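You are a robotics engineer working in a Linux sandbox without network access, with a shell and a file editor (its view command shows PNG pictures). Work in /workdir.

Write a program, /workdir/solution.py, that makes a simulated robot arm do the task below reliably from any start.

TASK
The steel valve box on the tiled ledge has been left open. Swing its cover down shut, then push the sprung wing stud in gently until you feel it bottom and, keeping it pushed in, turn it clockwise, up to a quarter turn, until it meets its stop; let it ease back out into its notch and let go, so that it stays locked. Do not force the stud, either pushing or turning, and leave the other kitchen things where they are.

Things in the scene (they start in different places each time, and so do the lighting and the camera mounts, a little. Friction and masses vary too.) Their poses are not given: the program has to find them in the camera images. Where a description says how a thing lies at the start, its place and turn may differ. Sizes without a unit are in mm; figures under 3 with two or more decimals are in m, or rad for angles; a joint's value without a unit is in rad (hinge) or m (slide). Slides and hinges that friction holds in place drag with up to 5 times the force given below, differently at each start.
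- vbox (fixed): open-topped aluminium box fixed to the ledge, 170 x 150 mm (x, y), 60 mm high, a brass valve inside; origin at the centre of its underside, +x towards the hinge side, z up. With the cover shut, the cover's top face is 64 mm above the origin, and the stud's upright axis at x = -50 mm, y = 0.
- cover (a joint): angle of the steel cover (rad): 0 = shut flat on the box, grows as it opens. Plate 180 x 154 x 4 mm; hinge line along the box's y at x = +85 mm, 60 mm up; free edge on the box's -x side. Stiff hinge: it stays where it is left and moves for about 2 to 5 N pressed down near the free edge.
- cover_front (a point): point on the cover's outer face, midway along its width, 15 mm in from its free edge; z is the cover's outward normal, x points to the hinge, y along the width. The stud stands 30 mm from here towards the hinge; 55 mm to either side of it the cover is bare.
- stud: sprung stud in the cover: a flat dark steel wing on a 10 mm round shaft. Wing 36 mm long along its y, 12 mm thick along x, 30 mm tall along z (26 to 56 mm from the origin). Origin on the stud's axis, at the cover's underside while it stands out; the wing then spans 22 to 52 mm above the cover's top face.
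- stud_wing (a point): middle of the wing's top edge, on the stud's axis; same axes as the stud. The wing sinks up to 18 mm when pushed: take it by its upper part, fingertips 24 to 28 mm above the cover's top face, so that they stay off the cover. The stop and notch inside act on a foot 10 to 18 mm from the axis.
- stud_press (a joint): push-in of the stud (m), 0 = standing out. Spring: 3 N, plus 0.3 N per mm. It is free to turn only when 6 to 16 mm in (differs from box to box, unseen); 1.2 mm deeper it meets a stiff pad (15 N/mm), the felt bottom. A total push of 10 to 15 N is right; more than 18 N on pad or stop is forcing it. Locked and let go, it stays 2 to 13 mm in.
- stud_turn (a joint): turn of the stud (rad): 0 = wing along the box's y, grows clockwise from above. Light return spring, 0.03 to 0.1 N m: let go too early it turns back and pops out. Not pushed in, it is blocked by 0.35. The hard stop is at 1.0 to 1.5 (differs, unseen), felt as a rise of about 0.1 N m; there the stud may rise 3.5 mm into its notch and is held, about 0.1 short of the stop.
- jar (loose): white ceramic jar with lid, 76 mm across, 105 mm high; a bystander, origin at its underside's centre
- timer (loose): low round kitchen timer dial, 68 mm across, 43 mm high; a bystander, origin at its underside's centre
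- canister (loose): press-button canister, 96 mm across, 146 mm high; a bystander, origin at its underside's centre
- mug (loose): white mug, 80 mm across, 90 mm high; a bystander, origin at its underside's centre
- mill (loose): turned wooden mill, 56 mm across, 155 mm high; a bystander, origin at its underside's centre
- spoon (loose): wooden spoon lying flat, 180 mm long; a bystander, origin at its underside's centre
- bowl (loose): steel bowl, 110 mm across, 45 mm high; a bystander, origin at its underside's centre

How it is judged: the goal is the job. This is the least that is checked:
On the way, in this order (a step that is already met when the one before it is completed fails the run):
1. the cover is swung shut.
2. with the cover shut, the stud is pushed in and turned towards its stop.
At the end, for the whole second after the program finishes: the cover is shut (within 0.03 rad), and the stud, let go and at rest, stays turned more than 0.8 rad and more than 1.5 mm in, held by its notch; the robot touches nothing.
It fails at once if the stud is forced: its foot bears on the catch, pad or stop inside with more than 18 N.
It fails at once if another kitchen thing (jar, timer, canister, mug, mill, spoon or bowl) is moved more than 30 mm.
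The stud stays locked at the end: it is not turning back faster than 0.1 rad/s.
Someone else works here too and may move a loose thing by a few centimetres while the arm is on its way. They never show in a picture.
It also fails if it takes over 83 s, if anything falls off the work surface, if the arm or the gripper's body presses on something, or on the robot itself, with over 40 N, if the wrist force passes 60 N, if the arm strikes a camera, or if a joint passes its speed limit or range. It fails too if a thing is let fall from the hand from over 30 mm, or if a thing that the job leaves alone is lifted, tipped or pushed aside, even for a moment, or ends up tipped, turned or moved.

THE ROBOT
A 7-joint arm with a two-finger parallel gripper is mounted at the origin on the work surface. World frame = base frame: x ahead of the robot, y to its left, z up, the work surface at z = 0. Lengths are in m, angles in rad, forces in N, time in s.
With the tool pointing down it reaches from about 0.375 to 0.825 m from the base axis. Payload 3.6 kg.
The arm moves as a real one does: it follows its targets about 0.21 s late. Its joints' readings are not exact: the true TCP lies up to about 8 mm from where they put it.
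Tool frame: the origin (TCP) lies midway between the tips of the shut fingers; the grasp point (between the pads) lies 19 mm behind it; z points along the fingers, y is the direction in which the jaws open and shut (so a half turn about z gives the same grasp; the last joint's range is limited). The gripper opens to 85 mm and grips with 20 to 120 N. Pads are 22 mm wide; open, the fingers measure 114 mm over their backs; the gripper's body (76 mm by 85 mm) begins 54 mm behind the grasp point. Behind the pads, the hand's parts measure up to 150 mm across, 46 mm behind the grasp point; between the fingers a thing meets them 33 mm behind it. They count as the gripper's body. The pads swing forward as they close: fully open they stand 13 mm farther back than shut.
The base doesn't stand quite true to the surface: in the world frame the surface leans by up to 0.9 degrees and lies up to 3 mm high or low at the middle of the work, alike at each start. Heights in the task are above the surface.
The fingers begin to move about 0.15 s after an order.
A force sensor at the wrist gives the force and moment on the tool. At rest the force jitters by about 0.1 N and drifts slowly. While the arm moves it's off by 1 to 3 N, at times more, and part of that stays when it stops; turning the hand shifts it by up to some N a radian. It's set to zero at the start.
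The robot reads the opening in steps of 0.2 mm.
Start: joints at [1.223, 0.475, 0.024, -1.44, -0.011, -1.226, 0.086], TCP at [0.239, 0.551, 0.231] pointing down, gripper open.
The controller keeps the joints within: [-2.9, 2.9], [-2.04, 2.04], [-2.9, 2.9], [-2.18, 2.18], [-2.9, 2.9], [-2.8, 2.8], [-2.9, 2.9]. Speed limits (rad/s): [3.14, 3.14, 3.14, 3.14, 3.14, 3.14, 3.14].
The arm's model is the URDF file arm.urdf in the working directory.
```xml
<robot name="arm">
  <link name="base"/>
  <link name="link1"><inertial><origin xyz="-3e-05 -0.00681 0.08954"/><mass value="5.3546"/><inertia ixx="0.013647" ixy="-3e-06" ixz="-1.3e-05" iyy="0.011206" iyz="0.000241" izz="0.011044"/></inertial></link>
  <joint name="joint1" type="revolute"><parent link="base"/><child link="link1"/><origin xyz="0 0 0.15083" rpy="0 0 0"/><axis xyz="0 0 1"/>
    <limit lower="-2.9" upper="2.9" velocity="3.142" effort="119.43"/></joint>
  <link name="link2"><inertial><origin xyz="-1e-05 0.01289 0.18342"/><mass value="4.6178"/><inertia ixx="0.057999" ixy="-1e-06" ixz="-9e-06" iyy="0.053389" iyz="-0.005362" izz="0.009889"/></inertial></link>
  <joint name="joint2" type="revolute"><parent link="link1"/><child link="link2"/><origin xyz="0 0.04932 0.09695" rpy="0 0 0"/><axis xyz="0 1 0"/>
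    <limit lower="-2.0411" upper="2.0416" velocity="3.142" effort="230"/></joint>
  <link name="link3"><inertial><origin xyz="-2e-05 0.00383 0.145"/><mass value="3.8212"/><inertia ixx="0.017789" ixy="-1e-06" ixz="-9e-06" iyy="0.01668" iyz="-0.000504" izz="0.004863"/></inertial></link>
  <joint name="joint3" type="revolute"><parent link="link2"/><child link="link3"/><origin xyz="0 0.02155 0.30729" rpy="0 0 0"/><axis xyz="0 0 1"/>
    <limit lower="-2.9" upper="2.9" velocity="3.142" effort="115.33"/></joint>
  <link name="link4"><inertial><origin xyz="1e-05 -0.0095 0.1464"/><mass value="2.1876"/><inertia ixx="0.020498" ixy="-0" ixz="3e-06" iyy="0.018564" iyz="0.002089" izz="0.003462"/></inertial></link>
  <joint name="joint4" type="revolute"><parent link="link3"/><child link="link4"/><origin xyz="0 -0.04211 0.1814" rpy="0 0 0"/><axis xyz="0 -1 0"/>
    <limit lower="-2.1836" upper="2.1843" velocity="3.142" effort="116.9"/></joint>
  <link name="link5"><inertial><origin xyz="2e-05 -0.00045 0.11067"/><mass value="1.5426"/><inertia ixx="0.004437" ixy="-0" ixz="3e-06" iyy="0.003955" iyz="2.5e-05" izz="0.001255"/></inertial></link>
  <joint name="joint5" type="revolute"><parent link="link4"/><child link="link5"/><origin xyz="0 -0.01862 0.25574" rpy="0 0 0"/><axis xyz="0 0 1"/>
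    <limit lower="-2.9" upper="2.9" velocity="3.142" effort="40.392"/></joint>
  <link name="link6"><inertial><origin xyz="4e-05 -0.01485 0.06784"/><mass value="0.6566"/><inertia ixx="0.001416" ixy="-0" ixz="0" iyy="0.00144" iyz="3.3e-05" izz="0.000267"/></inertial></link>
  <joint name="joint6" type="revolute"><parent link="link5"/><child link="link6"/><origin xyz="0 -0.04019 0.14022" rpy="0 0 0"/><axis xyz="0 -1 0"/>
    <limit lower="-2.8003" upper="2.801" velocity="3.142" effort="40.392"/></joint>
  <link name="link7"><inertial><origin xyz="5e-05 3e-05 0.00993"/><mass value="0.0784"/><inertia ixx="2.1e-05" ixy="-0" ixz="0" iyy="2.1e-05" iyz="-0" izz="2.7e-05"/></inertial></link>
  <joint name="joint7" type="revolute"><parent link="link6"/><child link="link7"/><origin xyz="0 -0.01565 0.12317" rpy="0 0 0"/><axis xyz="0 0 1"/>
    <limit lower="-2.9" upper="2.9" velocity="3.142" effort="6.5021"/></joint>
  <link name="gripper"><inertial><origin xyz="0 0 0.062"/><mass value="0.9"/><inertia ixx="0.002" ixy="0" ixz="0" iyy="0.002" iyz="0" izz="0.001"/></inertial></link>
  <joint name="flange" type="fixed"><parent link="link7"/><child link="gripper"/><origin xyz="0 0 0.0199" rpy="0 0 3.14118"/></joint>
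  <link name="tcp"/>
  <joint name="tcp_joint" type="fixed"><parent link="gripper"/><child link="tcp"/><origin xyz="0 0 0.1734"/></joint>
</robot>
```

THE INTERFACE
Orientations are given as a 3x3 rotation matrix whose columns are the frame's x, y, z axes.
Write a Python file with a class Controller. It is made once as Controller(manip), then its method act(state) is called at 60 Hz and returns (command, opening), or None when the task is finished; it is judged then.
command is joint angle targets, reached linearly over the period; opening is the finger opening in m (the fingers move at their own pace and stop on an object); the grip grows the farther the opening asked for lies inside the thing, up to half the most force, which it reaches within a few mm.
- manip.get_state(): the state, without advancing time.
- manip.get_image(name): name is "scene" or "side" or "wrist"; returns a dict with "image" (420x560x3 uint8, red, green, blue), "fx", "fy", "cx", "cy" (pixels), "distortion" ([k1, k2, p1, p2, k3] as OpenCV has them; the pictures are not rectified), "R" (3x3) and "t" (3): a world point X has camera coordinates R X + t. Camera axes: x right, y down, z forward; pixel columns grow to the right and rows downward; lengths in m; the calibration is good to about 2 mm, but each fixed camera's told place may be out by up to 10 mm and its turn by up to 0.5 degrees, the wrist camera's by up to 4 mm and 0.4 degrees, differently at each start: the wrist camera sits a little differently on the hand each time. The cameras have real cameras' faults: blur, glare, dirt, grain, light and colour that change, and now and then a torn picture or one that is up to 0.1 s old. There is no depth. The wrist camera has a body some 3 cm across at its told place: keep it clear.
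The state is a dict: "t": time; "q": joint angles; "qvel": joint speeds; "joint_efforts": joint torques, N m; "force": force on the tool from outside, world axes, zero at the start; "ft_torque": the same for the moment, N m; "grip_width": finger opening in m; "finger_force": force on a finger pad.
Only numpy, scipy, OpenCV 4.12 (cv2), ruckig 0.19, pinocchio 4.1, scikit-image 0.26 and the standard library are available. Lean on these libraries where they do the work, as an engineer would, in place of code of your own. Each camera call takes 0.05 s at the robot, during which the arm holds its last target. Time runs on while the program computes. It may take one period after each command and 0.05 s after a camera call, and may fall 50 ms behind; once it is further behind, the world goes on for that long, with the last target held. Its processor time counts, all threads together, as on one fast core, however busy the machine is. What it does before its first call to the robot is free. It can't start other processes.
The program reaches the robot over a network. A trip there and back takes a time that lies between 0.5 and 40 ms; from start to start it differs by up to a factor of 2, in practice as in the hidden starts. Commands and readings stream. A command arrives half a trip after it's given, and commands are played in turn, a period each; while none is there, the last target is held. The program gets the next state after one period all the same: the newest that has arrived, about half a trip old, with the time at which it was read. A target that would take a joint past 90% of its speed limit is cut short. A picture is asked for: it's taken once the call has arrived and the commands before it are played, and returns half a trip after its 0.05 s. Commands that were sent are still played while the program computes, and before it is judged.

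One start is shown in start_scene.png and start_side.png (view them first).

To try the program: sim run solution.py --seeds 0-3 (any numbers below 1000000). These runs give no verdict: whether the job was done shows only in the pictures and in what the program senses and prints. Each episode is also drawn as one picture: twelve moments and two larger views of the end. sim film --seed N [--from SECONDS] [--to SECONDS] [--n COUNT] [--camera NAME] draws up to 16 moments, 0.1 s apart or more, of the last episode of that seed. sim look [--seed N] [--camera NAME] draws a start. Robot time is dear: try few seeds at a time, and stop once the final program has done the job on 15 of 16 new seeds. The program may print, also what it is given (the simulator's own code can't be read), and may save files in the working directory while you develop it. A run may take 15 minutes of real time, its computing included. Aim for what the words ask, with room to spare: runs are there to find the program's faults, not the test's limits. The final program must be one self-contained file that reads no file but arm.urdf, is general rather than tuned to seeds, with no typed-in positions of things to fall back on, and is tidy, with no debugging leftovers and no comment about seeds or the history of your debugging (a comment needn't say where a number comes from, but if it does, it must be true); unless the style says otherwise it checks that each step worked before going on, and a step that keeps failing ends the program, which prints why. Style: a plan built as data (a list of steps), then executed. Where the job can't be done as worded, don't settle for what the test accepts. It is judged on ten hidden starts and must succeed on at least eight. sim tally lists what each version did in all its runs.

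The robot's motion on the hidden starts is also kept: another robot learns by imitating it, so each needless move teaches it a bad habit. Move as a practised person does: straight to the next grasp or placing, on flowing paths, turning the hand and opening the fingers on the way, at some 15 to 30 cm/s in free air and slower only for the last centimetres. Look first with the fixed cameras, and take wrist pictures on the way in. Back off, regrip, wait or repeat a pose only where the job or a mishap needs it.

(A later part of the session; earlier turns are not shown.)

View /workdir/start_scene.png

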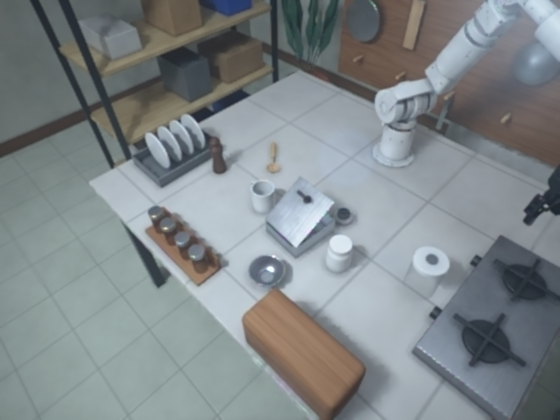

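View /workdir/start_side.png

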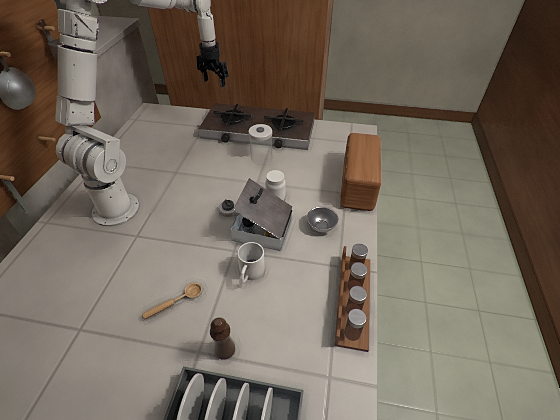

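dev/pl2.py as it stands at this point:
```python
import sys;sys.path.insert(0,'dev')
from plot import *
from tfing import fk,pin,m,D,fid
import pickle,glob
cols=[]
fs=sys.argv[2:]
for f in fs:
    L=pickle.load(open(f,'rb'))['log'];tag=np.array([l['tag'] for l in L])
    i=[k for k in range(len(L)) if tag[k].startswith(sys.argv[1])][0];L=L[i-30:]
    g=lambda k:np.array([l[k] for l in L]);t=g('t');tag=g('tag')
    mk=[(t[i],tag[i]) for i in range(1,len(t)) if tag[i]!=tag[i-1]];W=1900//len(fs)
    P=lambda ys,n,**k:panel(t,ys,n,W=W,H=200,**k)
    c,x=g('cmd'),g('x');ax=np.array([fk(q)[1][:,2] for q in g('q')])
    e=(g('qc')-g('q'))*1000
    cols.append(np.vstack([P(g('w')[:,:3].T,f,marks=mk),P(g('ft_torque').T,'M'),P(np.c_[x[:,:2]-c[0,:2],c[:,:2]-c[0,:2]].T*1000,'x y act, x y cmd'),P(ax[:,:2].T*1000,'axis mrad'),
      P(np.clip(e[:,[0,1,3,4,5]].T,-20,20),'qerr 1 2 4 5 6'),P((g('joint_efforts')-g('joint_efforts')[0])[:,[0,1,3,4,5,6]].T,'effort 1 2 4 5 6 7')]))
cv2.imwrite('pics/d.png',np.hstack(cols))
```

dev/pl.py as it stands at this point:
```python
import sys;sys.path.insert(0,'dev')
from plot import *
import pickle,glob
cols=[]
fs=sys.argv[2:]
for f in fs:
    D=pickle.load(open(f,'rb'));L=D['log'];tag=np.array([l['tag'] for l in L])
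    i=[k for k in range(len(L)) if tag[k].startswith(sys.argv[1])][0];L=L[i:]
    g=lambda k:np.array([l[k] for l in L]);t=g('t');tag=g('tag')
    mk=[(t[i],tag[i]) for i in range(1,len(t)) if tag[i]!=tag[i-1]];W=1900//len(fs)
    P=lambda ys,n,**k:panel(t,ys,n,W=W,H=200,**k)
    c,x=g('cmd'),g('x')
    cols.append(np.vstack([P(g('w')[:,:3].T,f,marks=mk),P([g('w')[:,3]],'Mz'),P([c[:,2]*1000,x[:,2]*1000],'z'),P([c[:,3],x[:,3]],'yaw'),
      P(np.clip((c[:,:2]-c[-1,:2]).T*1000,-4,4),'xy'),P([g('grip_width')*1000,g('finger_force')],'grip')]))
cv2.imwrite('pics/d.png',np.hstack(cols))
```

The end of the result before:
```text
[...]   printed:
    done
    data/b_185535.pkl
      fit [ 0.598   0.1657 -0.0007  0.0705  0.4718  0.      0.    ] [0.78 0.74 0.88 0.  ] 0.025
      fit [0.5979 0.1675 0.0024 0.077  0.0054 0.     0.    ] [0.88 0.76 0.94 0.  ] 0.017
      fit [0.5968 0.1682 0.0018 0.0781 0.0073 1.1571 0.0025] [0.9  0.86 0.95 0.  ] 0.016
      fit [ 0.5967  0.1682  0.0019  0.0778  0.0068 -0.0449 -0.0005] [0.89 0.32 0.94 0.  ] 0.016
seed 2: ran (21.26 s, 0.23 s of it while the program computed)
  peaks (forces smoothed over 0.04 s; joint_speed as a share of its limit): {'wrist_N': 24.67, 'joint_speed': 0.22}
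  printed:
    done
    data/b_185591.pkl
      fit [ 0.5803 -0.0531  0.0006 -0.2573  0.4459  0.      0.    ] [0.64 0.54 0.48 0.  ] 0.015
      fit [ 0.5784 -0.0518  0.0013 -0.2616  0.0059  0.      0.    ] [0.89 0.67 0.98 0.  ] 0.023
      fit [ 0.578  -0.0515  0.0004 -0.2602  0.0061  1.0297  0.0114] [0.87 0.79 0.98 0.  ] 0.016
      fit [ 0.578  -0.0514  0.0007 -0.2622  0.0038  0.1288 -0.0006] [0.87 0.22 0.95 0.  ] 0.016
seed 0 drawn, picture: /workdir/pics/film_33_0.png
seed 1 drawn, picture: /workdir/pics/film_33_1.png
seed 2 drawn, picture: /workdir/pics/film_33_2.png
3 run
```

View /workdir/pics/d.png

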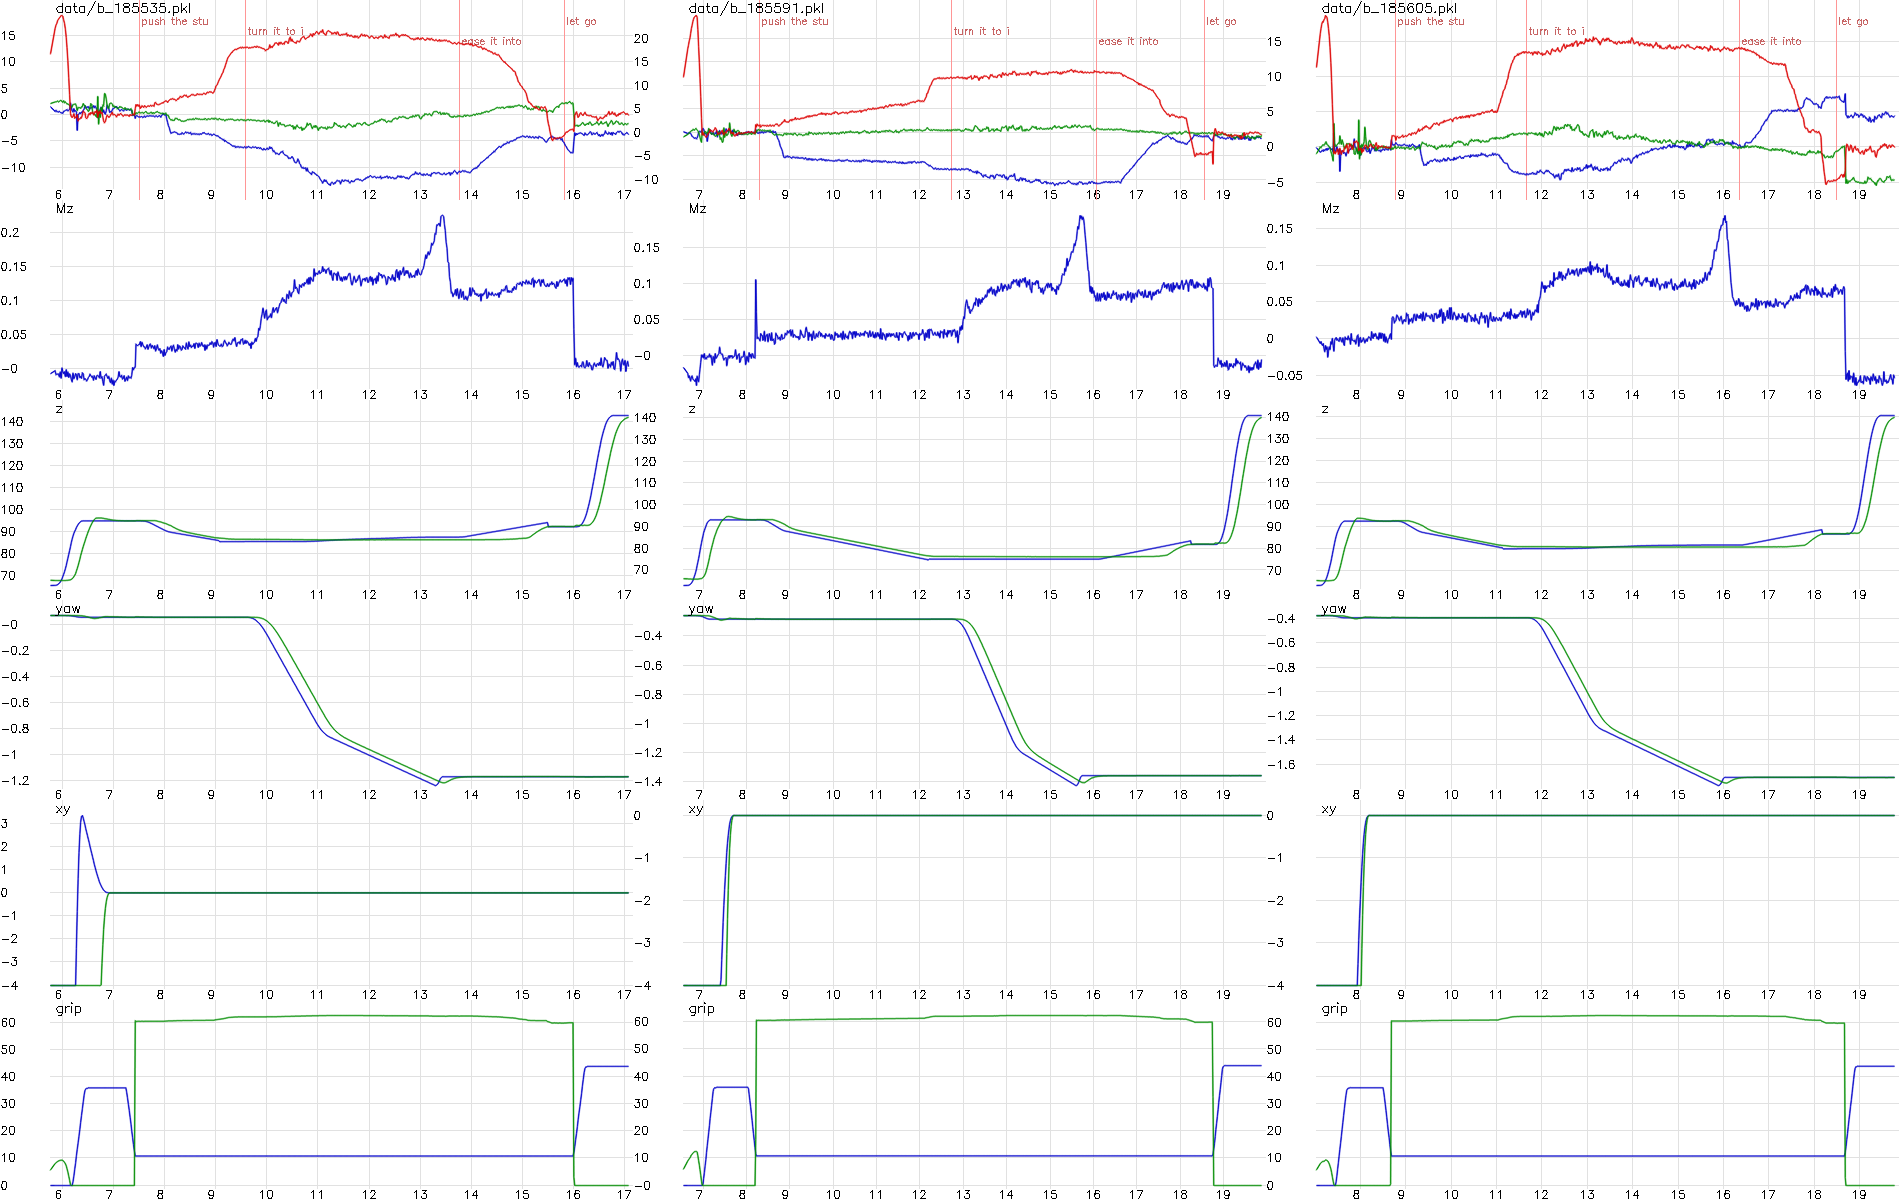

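```bash
cd /workdir; python3 dev/pl2.py turn data/b_*; cp pics/d.png pics/d2.png; python3 dev/pl.py ease data/b_*; python3 - <<'E'
import pickle,glob,numpy as np
np.set_printoptions(precision=2,suppress=True,linewidth=200)
for f in sorted(glob.glob('data/b_*')):
    D=pickle.load(open(f,'rb'));I=D['info'];print(f,{k:v for k,v in I.items()})
    for l in [l for l in D['log'] if l['tag'].startswith('ease')][::5]:
        print('%.2f cmd %.2f act %.2f'%(l['t'],(l['cmd'][2]-I['pad_height'])*1e3,(l['x'][2]-I['pad_height'])*1e3),l['w'],((l['qc']-l['q'])*1e3)[[1,3,5]],l['joint_efforts'][[1,3,5]])
E
```

View /workdir/pics/d2.png

View /workdir/pics/film_33_1.png

```text
data/b_185535.pkl {'box': array([0.6 , 0.17, 0.  , 0.08, 0.01, 1.16, 0.  ]), 'mount_error': array([-0.,  0.,  0.]), 'attempt': 0, 'cover_height': np.float64(0.06794042166592867), 'rest_height': np.float64(0.09510076357193423), 'pad_height': np.float64(0.08721277389018953)}
13.77 cmd 0.39 act -0.85 [-10.67  -0.16  13.54   0.11] [-1.29  1.63 -1.02] [-31.64  10.89   1.4 ]
13.85 cmd 0.49 act -0.84 [-10.73  -0.1   13.35   0.1 ] [-1.42  1.71 -1.24] [-31.59  10.99   1.43]
13.93 cmd 0.80 act -0.84 [-10.84  -0.09  13.47   0.11] [-1.83  1.97 -1.91] [-31.76  10.94   1.28]
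14.02 cmd 1.14 act -0.84 [-10.37  -0.08  13.12   0.12] [-2.27  2.22 -2.54] [-32.54  11.14   1.37]
14.10 cmd 1.47 act -0.83 [-10.07   0.24  13.1    0.11] [-2.71  2.48 -3.13] [-33.72  11.55   1.2 ]
14.18 cmd 1.80 act -0.82 [-8.97  0.22 12.96  0.1 ] [-3.15  2.71 -3.7 ] [-35.05  11.95   0.9 ]
14.27 cmd 2.14 act -0.81 [-8.39  0.52 12.42  0.12] [-3.59  2.94 -4.23] [-36.49  12.35   0.65]
14.35 cmd 2.47 act -0.79 [-7.63  0.74 12.15  0.11] [-4.03  3.17 -4.77] [-37.9   12.86   0.4 ]
14.43 cmd 2.80 act -0.78 [-6.87  1.07 11.58  0.11] [-4.46  3.41 -5.29] [-39.22  13.18   0.1 ]
14.52 cmd 3.14 act -0.76 [-6.16  1.38 11.43  0.11] [-4.9   3.63 -5.8 ] [-40.73  13.7   -0.13]
14.60 cmd 3.47 act -0.70 [-5.73  1.43 10.41  0.12] [-5.37  3.64 -6.02] [-42.19  13.44  -0.2 ]
14.68 cmd 3.80 act -0.62 [-5.43  1.5   9.68  0.12] [-5.82  3.65 -6.25] [-43.64  13.53  -0.41]
14.77 cmd 4.14 act -0.56 [-4.95  1.62  8.88  0.11] [-6.28  3.67 -6.47] [-45.08  13.57  -0.49]
14.85 cmd 4.47 act -0.48 [-4.75  1.72  8.19  0.12] [-6.73  3.68 -6.7 ] [-45.89  13.52  -0.53]
14.93 cmd 4.80 act -0.29 [-4.27  1.88  6.08  0.12] [-6.88  3.85 -7.01] [-46.03  13.89  -0.76]
15.02 cmd 5.14 act -0.18 [-4.07  1.37  4.85  0.13] [-7.13  4.1  -7.58] [-46.9   14.24  -0.75]
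15.10 cmd 5.47 act 0.06 [-4.09  1.07  2.78  0.13] [-7.22  4.25 -7.93] [-48.83  15.11  -0.76]
15.18 cmd 5.80 act 1.14 [-4.2   1.14  1.81  0.13] [-6.23  3.66 -6.4 ] [-48.77  15.43  -0.7 ]
15.27 cmd 6.14 act 2.55 [-4.3   1.67  1.49  0.13] [-4.77  2.84 -4.19] [-48.65  15.43  -0.66]
15.35 cmd 6.47 act 3.79 [-4.24  0.98  1.49  0.12] [-3.52  2.21 -2.47] [-48.66  15.56  -0.67]
15.43 cmd 6.80 act 4.67 [-4.99  0.79  1.53  0.12] [-2.65  2.07 -1.89] [-48.99  16.28  -0.36]
15.52 cmd 5.10 act 5.14 [-4.39  0.81 -2.28  0.12] [0.3  0.44 2.42] [-51.1   17.28  -0.55]
15.60 cmd 5.10 act 5.25 [-4.22  0.8  -4.48  0.13] [0.45 0.35 2.61] [-51.51  17.84  -0.49]
15.68 cmd 5.10 act 5.25 [-4.49  1.61 -4.37  0.12] [0.45 0.34 2.6 ] [-49.52  17.73   0.23]
15.77 cmd 5.10 act 5.23 [-4.49  2.26 -4.21  0.13] [0.45 0.35 2.6 ] [-49.    17.73   0.92]
data/b_185591.pkl {'box': array([ 0.58, -0.05,  0.  , -0.26,  0.01,  1.03,  0.01]), 'mount_error': array([-0.,  0.,  0.]), 'attempt': 0, 'cover_height': np.float64(0.06614906356001873), 'rest_height': np.float64(0.0932846266170819), 'pad_height': np.float64(0.07668855024921656)}
16.07 cmd -1.58 act -0.45 [-10.67   0.9   12.97   0.08] [ 1.23 -1.79  4.88] [-20.91   8.42   3.66]
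16.15 cmd -1.47 act -0.45 [-10.69   0.75  12.79   0.08] [ 1.08 -1.71  4.63] [-20.91   8.42   3.57]
16.23 cmd -1.16 act -0.45 [-10.42   0.66  12.93   0.09] [ 0.62 -1.47  3.93] [-21.03   8.46   3.64]
16.32 cmd -0.83 act -0.45 [-10.51   0.71  12.78   0.09] [ 0.13 -1.21  3.18] [-21.78   8.59   3.46]
16.40 cmd -0.49 act -0.46 [-10.37   0.77  12.67   0.08] [-0.37 -0.95  2.42] [-23.22   8.98   3.22]
16.48 cmd -0.16 act -0.45 [-10.5    0.77  12.79   0.09] [-0.86 -0.69  1.67] [-24.68   9.34   2.93]
16.57 cmd 0.17 act -0.46 [-10.33   0.68  12.73   0.08] [-1.35 -0.42  0.92] [-26.24   9.71   2.52]
16.65 cmd 0.51 act -0.45 [-9.92  0.66 12.48  0.08] [-1.84 -0.2   0.28] [-27.83  10.11   2.22]
16.73 cmd 0.84 act -0.43 [-8.91  0.49 12.05  0.08] [-2.33  0.02 -0.27] [-29.42  10.55   1.98]
16.82 cmd 1.17 act -0.42 [-8.17  0.37 11.62  0.08] [-2.83  0.24 -0.8 ] [-31.08  11.07   1.64]
16.90 cmd 1.51 act -0.40 [-7.22  0.36 11.35  0.09] [-3.31  0.44 -1.35] [-32.56  11.47   1.31]
16.98 cmd 1.84 act -0.39 [-6.32  0.42 10.7   0.08] [-3.8   0.66 -1.89] [-34.21  11.93   1.01]
17.07 cmd 2.17 act -0.38 [-5.38  0.49 10.22  0.09] [-4.29  0.87 -2.43] [-35.77  12.33   0.77]
17.15 cmd 2.51 act -0.36 [-4.56  0.4   9.97  0.08] [-4.79  1.08 -2.98] [-37.56  12.83   0.59]
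17.23 cmd 2.84 act -0.35 [-3.59  0.24  9.53  0.08] [-5.28  1.3  -3.51] [-38.96  13.21   0.24]
17.32 cmd 3.17 act -0.34 [-2.74  0.19  9.18  0.08] [-5.76  1.51 -4.05] [-40.54  13.67  -0.07]
17.40 cmd 3.51 act -0.29 [-2.35  0.19  8.49  0.08] [-6.26  1.61 -4.46] [-42.24  13.34  -0.17]
17.48 cmd 3.84 act -0.22 [-1.79  0.15  7.35  0.09] [-6.77  1.58 -4.6 ] [-43.81  13.58  -0.34]
17.57 cmd 4.17 act -0.03 [-1.27 -0.05  5.55  0.09] [-6.98  1.69 -4.88] [-43.36  13.76  -0.5 ]
17.65 cmd 4.51 act 0.16 [-0.76 -0.26  4.49  0.1 ] [-7.2   1.8  -5.16] [-44.11  13.9   -0.56]
17.73 cmd 4.84 act 0.80 [-0.83 -0.25  3.88  0.1 ] [-6.7   1.63 -4.56] [-44.54  13.95  -0.63]
17.82 cmd 5.17 act 1.90 [-0.99 -0.06  3.74  0.09] [-5.33  1.53 -3.65] [-44.35  14.27  -0.61]
17.90 cmd 5.51 act 2.92 [-1.79 -0.03  3.47  0.1 ] [-4.04  1.5  -2.98] [-44.41  14.65  -0.41]
17.98 cmd 5.84 act 3.77 [-2.    0.24  3.42  0.09] [-3.06  1.5  -2.51] [-44.5   15.07  -0.32]
18.07 cmd 6.17 act 4.45 [-2.12  0.01  3.36  0.09] [-2.41  1.49 -2.18] [-44.72  15.26  -0.15]
18.15 cmd 6.51 act 4.99 [-2.39  0.14  2.26  0.1 ] [-2.03  1.48 -2.01] [-44.85  15.65  -0.03]
18.23 cmd 6.84 act 5.20 [-1.36 -0.05 -1.02  0.11] [-2.17  1.68 -2.43] [-47.3   16.33  -0.35]
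18.32 cmd 5.22 act 5.34 [-0.41 -0.12 -4.53  0.09] [0.35 0.17 1.67] [-49.05  16.86  -0.5 ]
18.40 cmd 5.22 act 5.38 [-0.63 -0.04 -4.62  0.1 ] [0.39 0.11 1.77] [-47.15  16.85  -0.23]
18.48 cmd 5.22 act 5.38 [-0.7  -0.11 -4.51  0.1 ] [0.4  0.12 1.77] [-46.28  16.83   0.23]
data/b_185605.pkl {'box': array([ 0.59, -0.08, -0.  , -0.37,  0.01,  1.25,  0.01]), 'mount_error': array([0., 0., 0.]), 'attempt': 0, 'cover_height': np.float64(0.06585942017261351), 'rest_height': np.float64(0.09301721778359837), 'pad_height': np.float64(0.08188390641193982)}
16.36 cmd 0.11 act -0.77 [ 0.31  0.01 14.08  0.04] [-1.01  1.09 -1.03] [-28.29   8.26   0.58]
16.44 cmd 0.22 act -0.77 [ 0.07 -0.05 13.9   0.05] [-1.15  1.19 -1.26] [-28.29   8.23   0.58]
16.52 cmd 0.53 act -0.77 [ 0.66  0.21 13.89  0.05] [-1.59  1.43 -1.88] [-28.46   8.35   0.71]
16.61 cmd 0.86 act -0.77 [ 0.82  0.16 13.6   0.05] [-2.06  1.69 -2.61] [-29.27   8.46   0.53]
16.69 cmd 1.20 act -0.76 [ 1.38  0.21 13.29  0.04] [-2.53  1.91 -3.16] [-30.51   8.86   0.35]
16.77 cmd 1.53 act -0.74 [ 2.21  0.01 13.04  0.05] [-3.    2.13 -3.73] [-31.98   9.17   0.14]
16.86 cmd 1.86 act -0.74 [ 3.09 -0.11 12.69  0.05] [-3.47  2.37 -4.3 ] [-33.48   9.57  -0.06]
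16.94 cmd 2.20 act -0.72 [ 3.79 -0.26 12.25  0.05] [-3.93  2.6  -4.84] [-34.99  10.08  -0.36]
17.02 cmd 2.53 act -0.70 [ 4.75 -0.39 11.96  0.05] [-4.39  2.81 -5.37] [-36.45  10.49  -0.53]
17.11 cmd 2.86 act -0.70 [ 5.17 -0.28 11.94  0.04] [-4.86  3.07 -6.01] [-38.06  10.93  -0.76]
17.19 cmd 3.20 act -0.70 [ 5.22 -0.36 11.92  0.04] [-5.32  3.34 -6.75] [-39.57  11.4   -0.73]
17.27 cmd 3.53 act -0.70 [ 5.23 -0.23 11.75  0.05] [-5.78  3.62 -7.5 ] [-41.04  11.83  -0.67]
17.36 cmd 3.86 act -0.70 [ 5.1  -0.46 11.67  0.05] [-6.25  3.89 -8.23] [-41.34  12.36  -0.82]
17.44 cmd 4.20 act -0.56 [ 5.19 -0.67  9.54  0.05] [-6.42  4.23 -8.95] [-42.12  12.73  -0.72]
17.52 cmd 4.53 act -0.45 [ 5.13 -0.68  8.32  0.05] [-6.65  4.56 -9.66] [-42.83  13.22  -0.75]
17.61 cmd 4.86 act -0.30 [ 5.16 -0.63  6.65  0.06] [ -6.91   4.69 -10.08] [-43.72  13.03  -0.77]
17.69 cmd 5.20 act -0.16 [ 5.61 -0.97  5.01  0.07] [ -7.22   4.77 -10.31] [-44.56  13.35  -1.01]
17.77 cmd 5.53 act 0.03 [ 6.58 -0.99  3.16  0.07] [ -7.47   4.79 -10.39] [-46.17  13.61  -1.24]
17.86 cmd 5.86 act 1.07 [ 6.86 -0.63  2.28  0.07] [-6.68  3.85 -8.27] [-46.08  13.51  -1.29]
17.94 cmd 6.20 act 2.46 [ 6.51 -0.74  2.47  0.07] [-5.18  3.06 -6.11] [-45.98  13.98  -1.13]
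18.02 cmd 6.53 act 3.66 [ 6.19 -0.87  2.23  0.07] [-3.88  2.54 -4.59] [-46.1   14.29  -1.02]
18.11 cmd 6.86 act 4.62 [ 5.72 -0.66  1.95  0.06] [-2.91  2.21 -3.54] [-46.34  14.7   -0.87]
18.19 cmd 5.11 act 5.14 [ 6.48 -1.17 -2.38  0.06] [0.31 0.46 1.25] [-48.82  15.62  -1.04]
18.27 cmd 5.11 act 5.28 [ 6.99 -1.28 -4.96  0.06] [0.47 0.3  1.61] [-49.16  16.14  -1.29]
18.36 cmd 5.11 act 5.28 [ 7.05 -1.27 -4.78  0.06] [0.47 0.3  1.61] [-47.13  15.92  -0.73]
18.44 cmd 5.11 act 5.28 [ 7.12 -0.74 -4.74  0.06] [0.48 0.3  1.6 ] [-46.45  15.94  -0.28]
```

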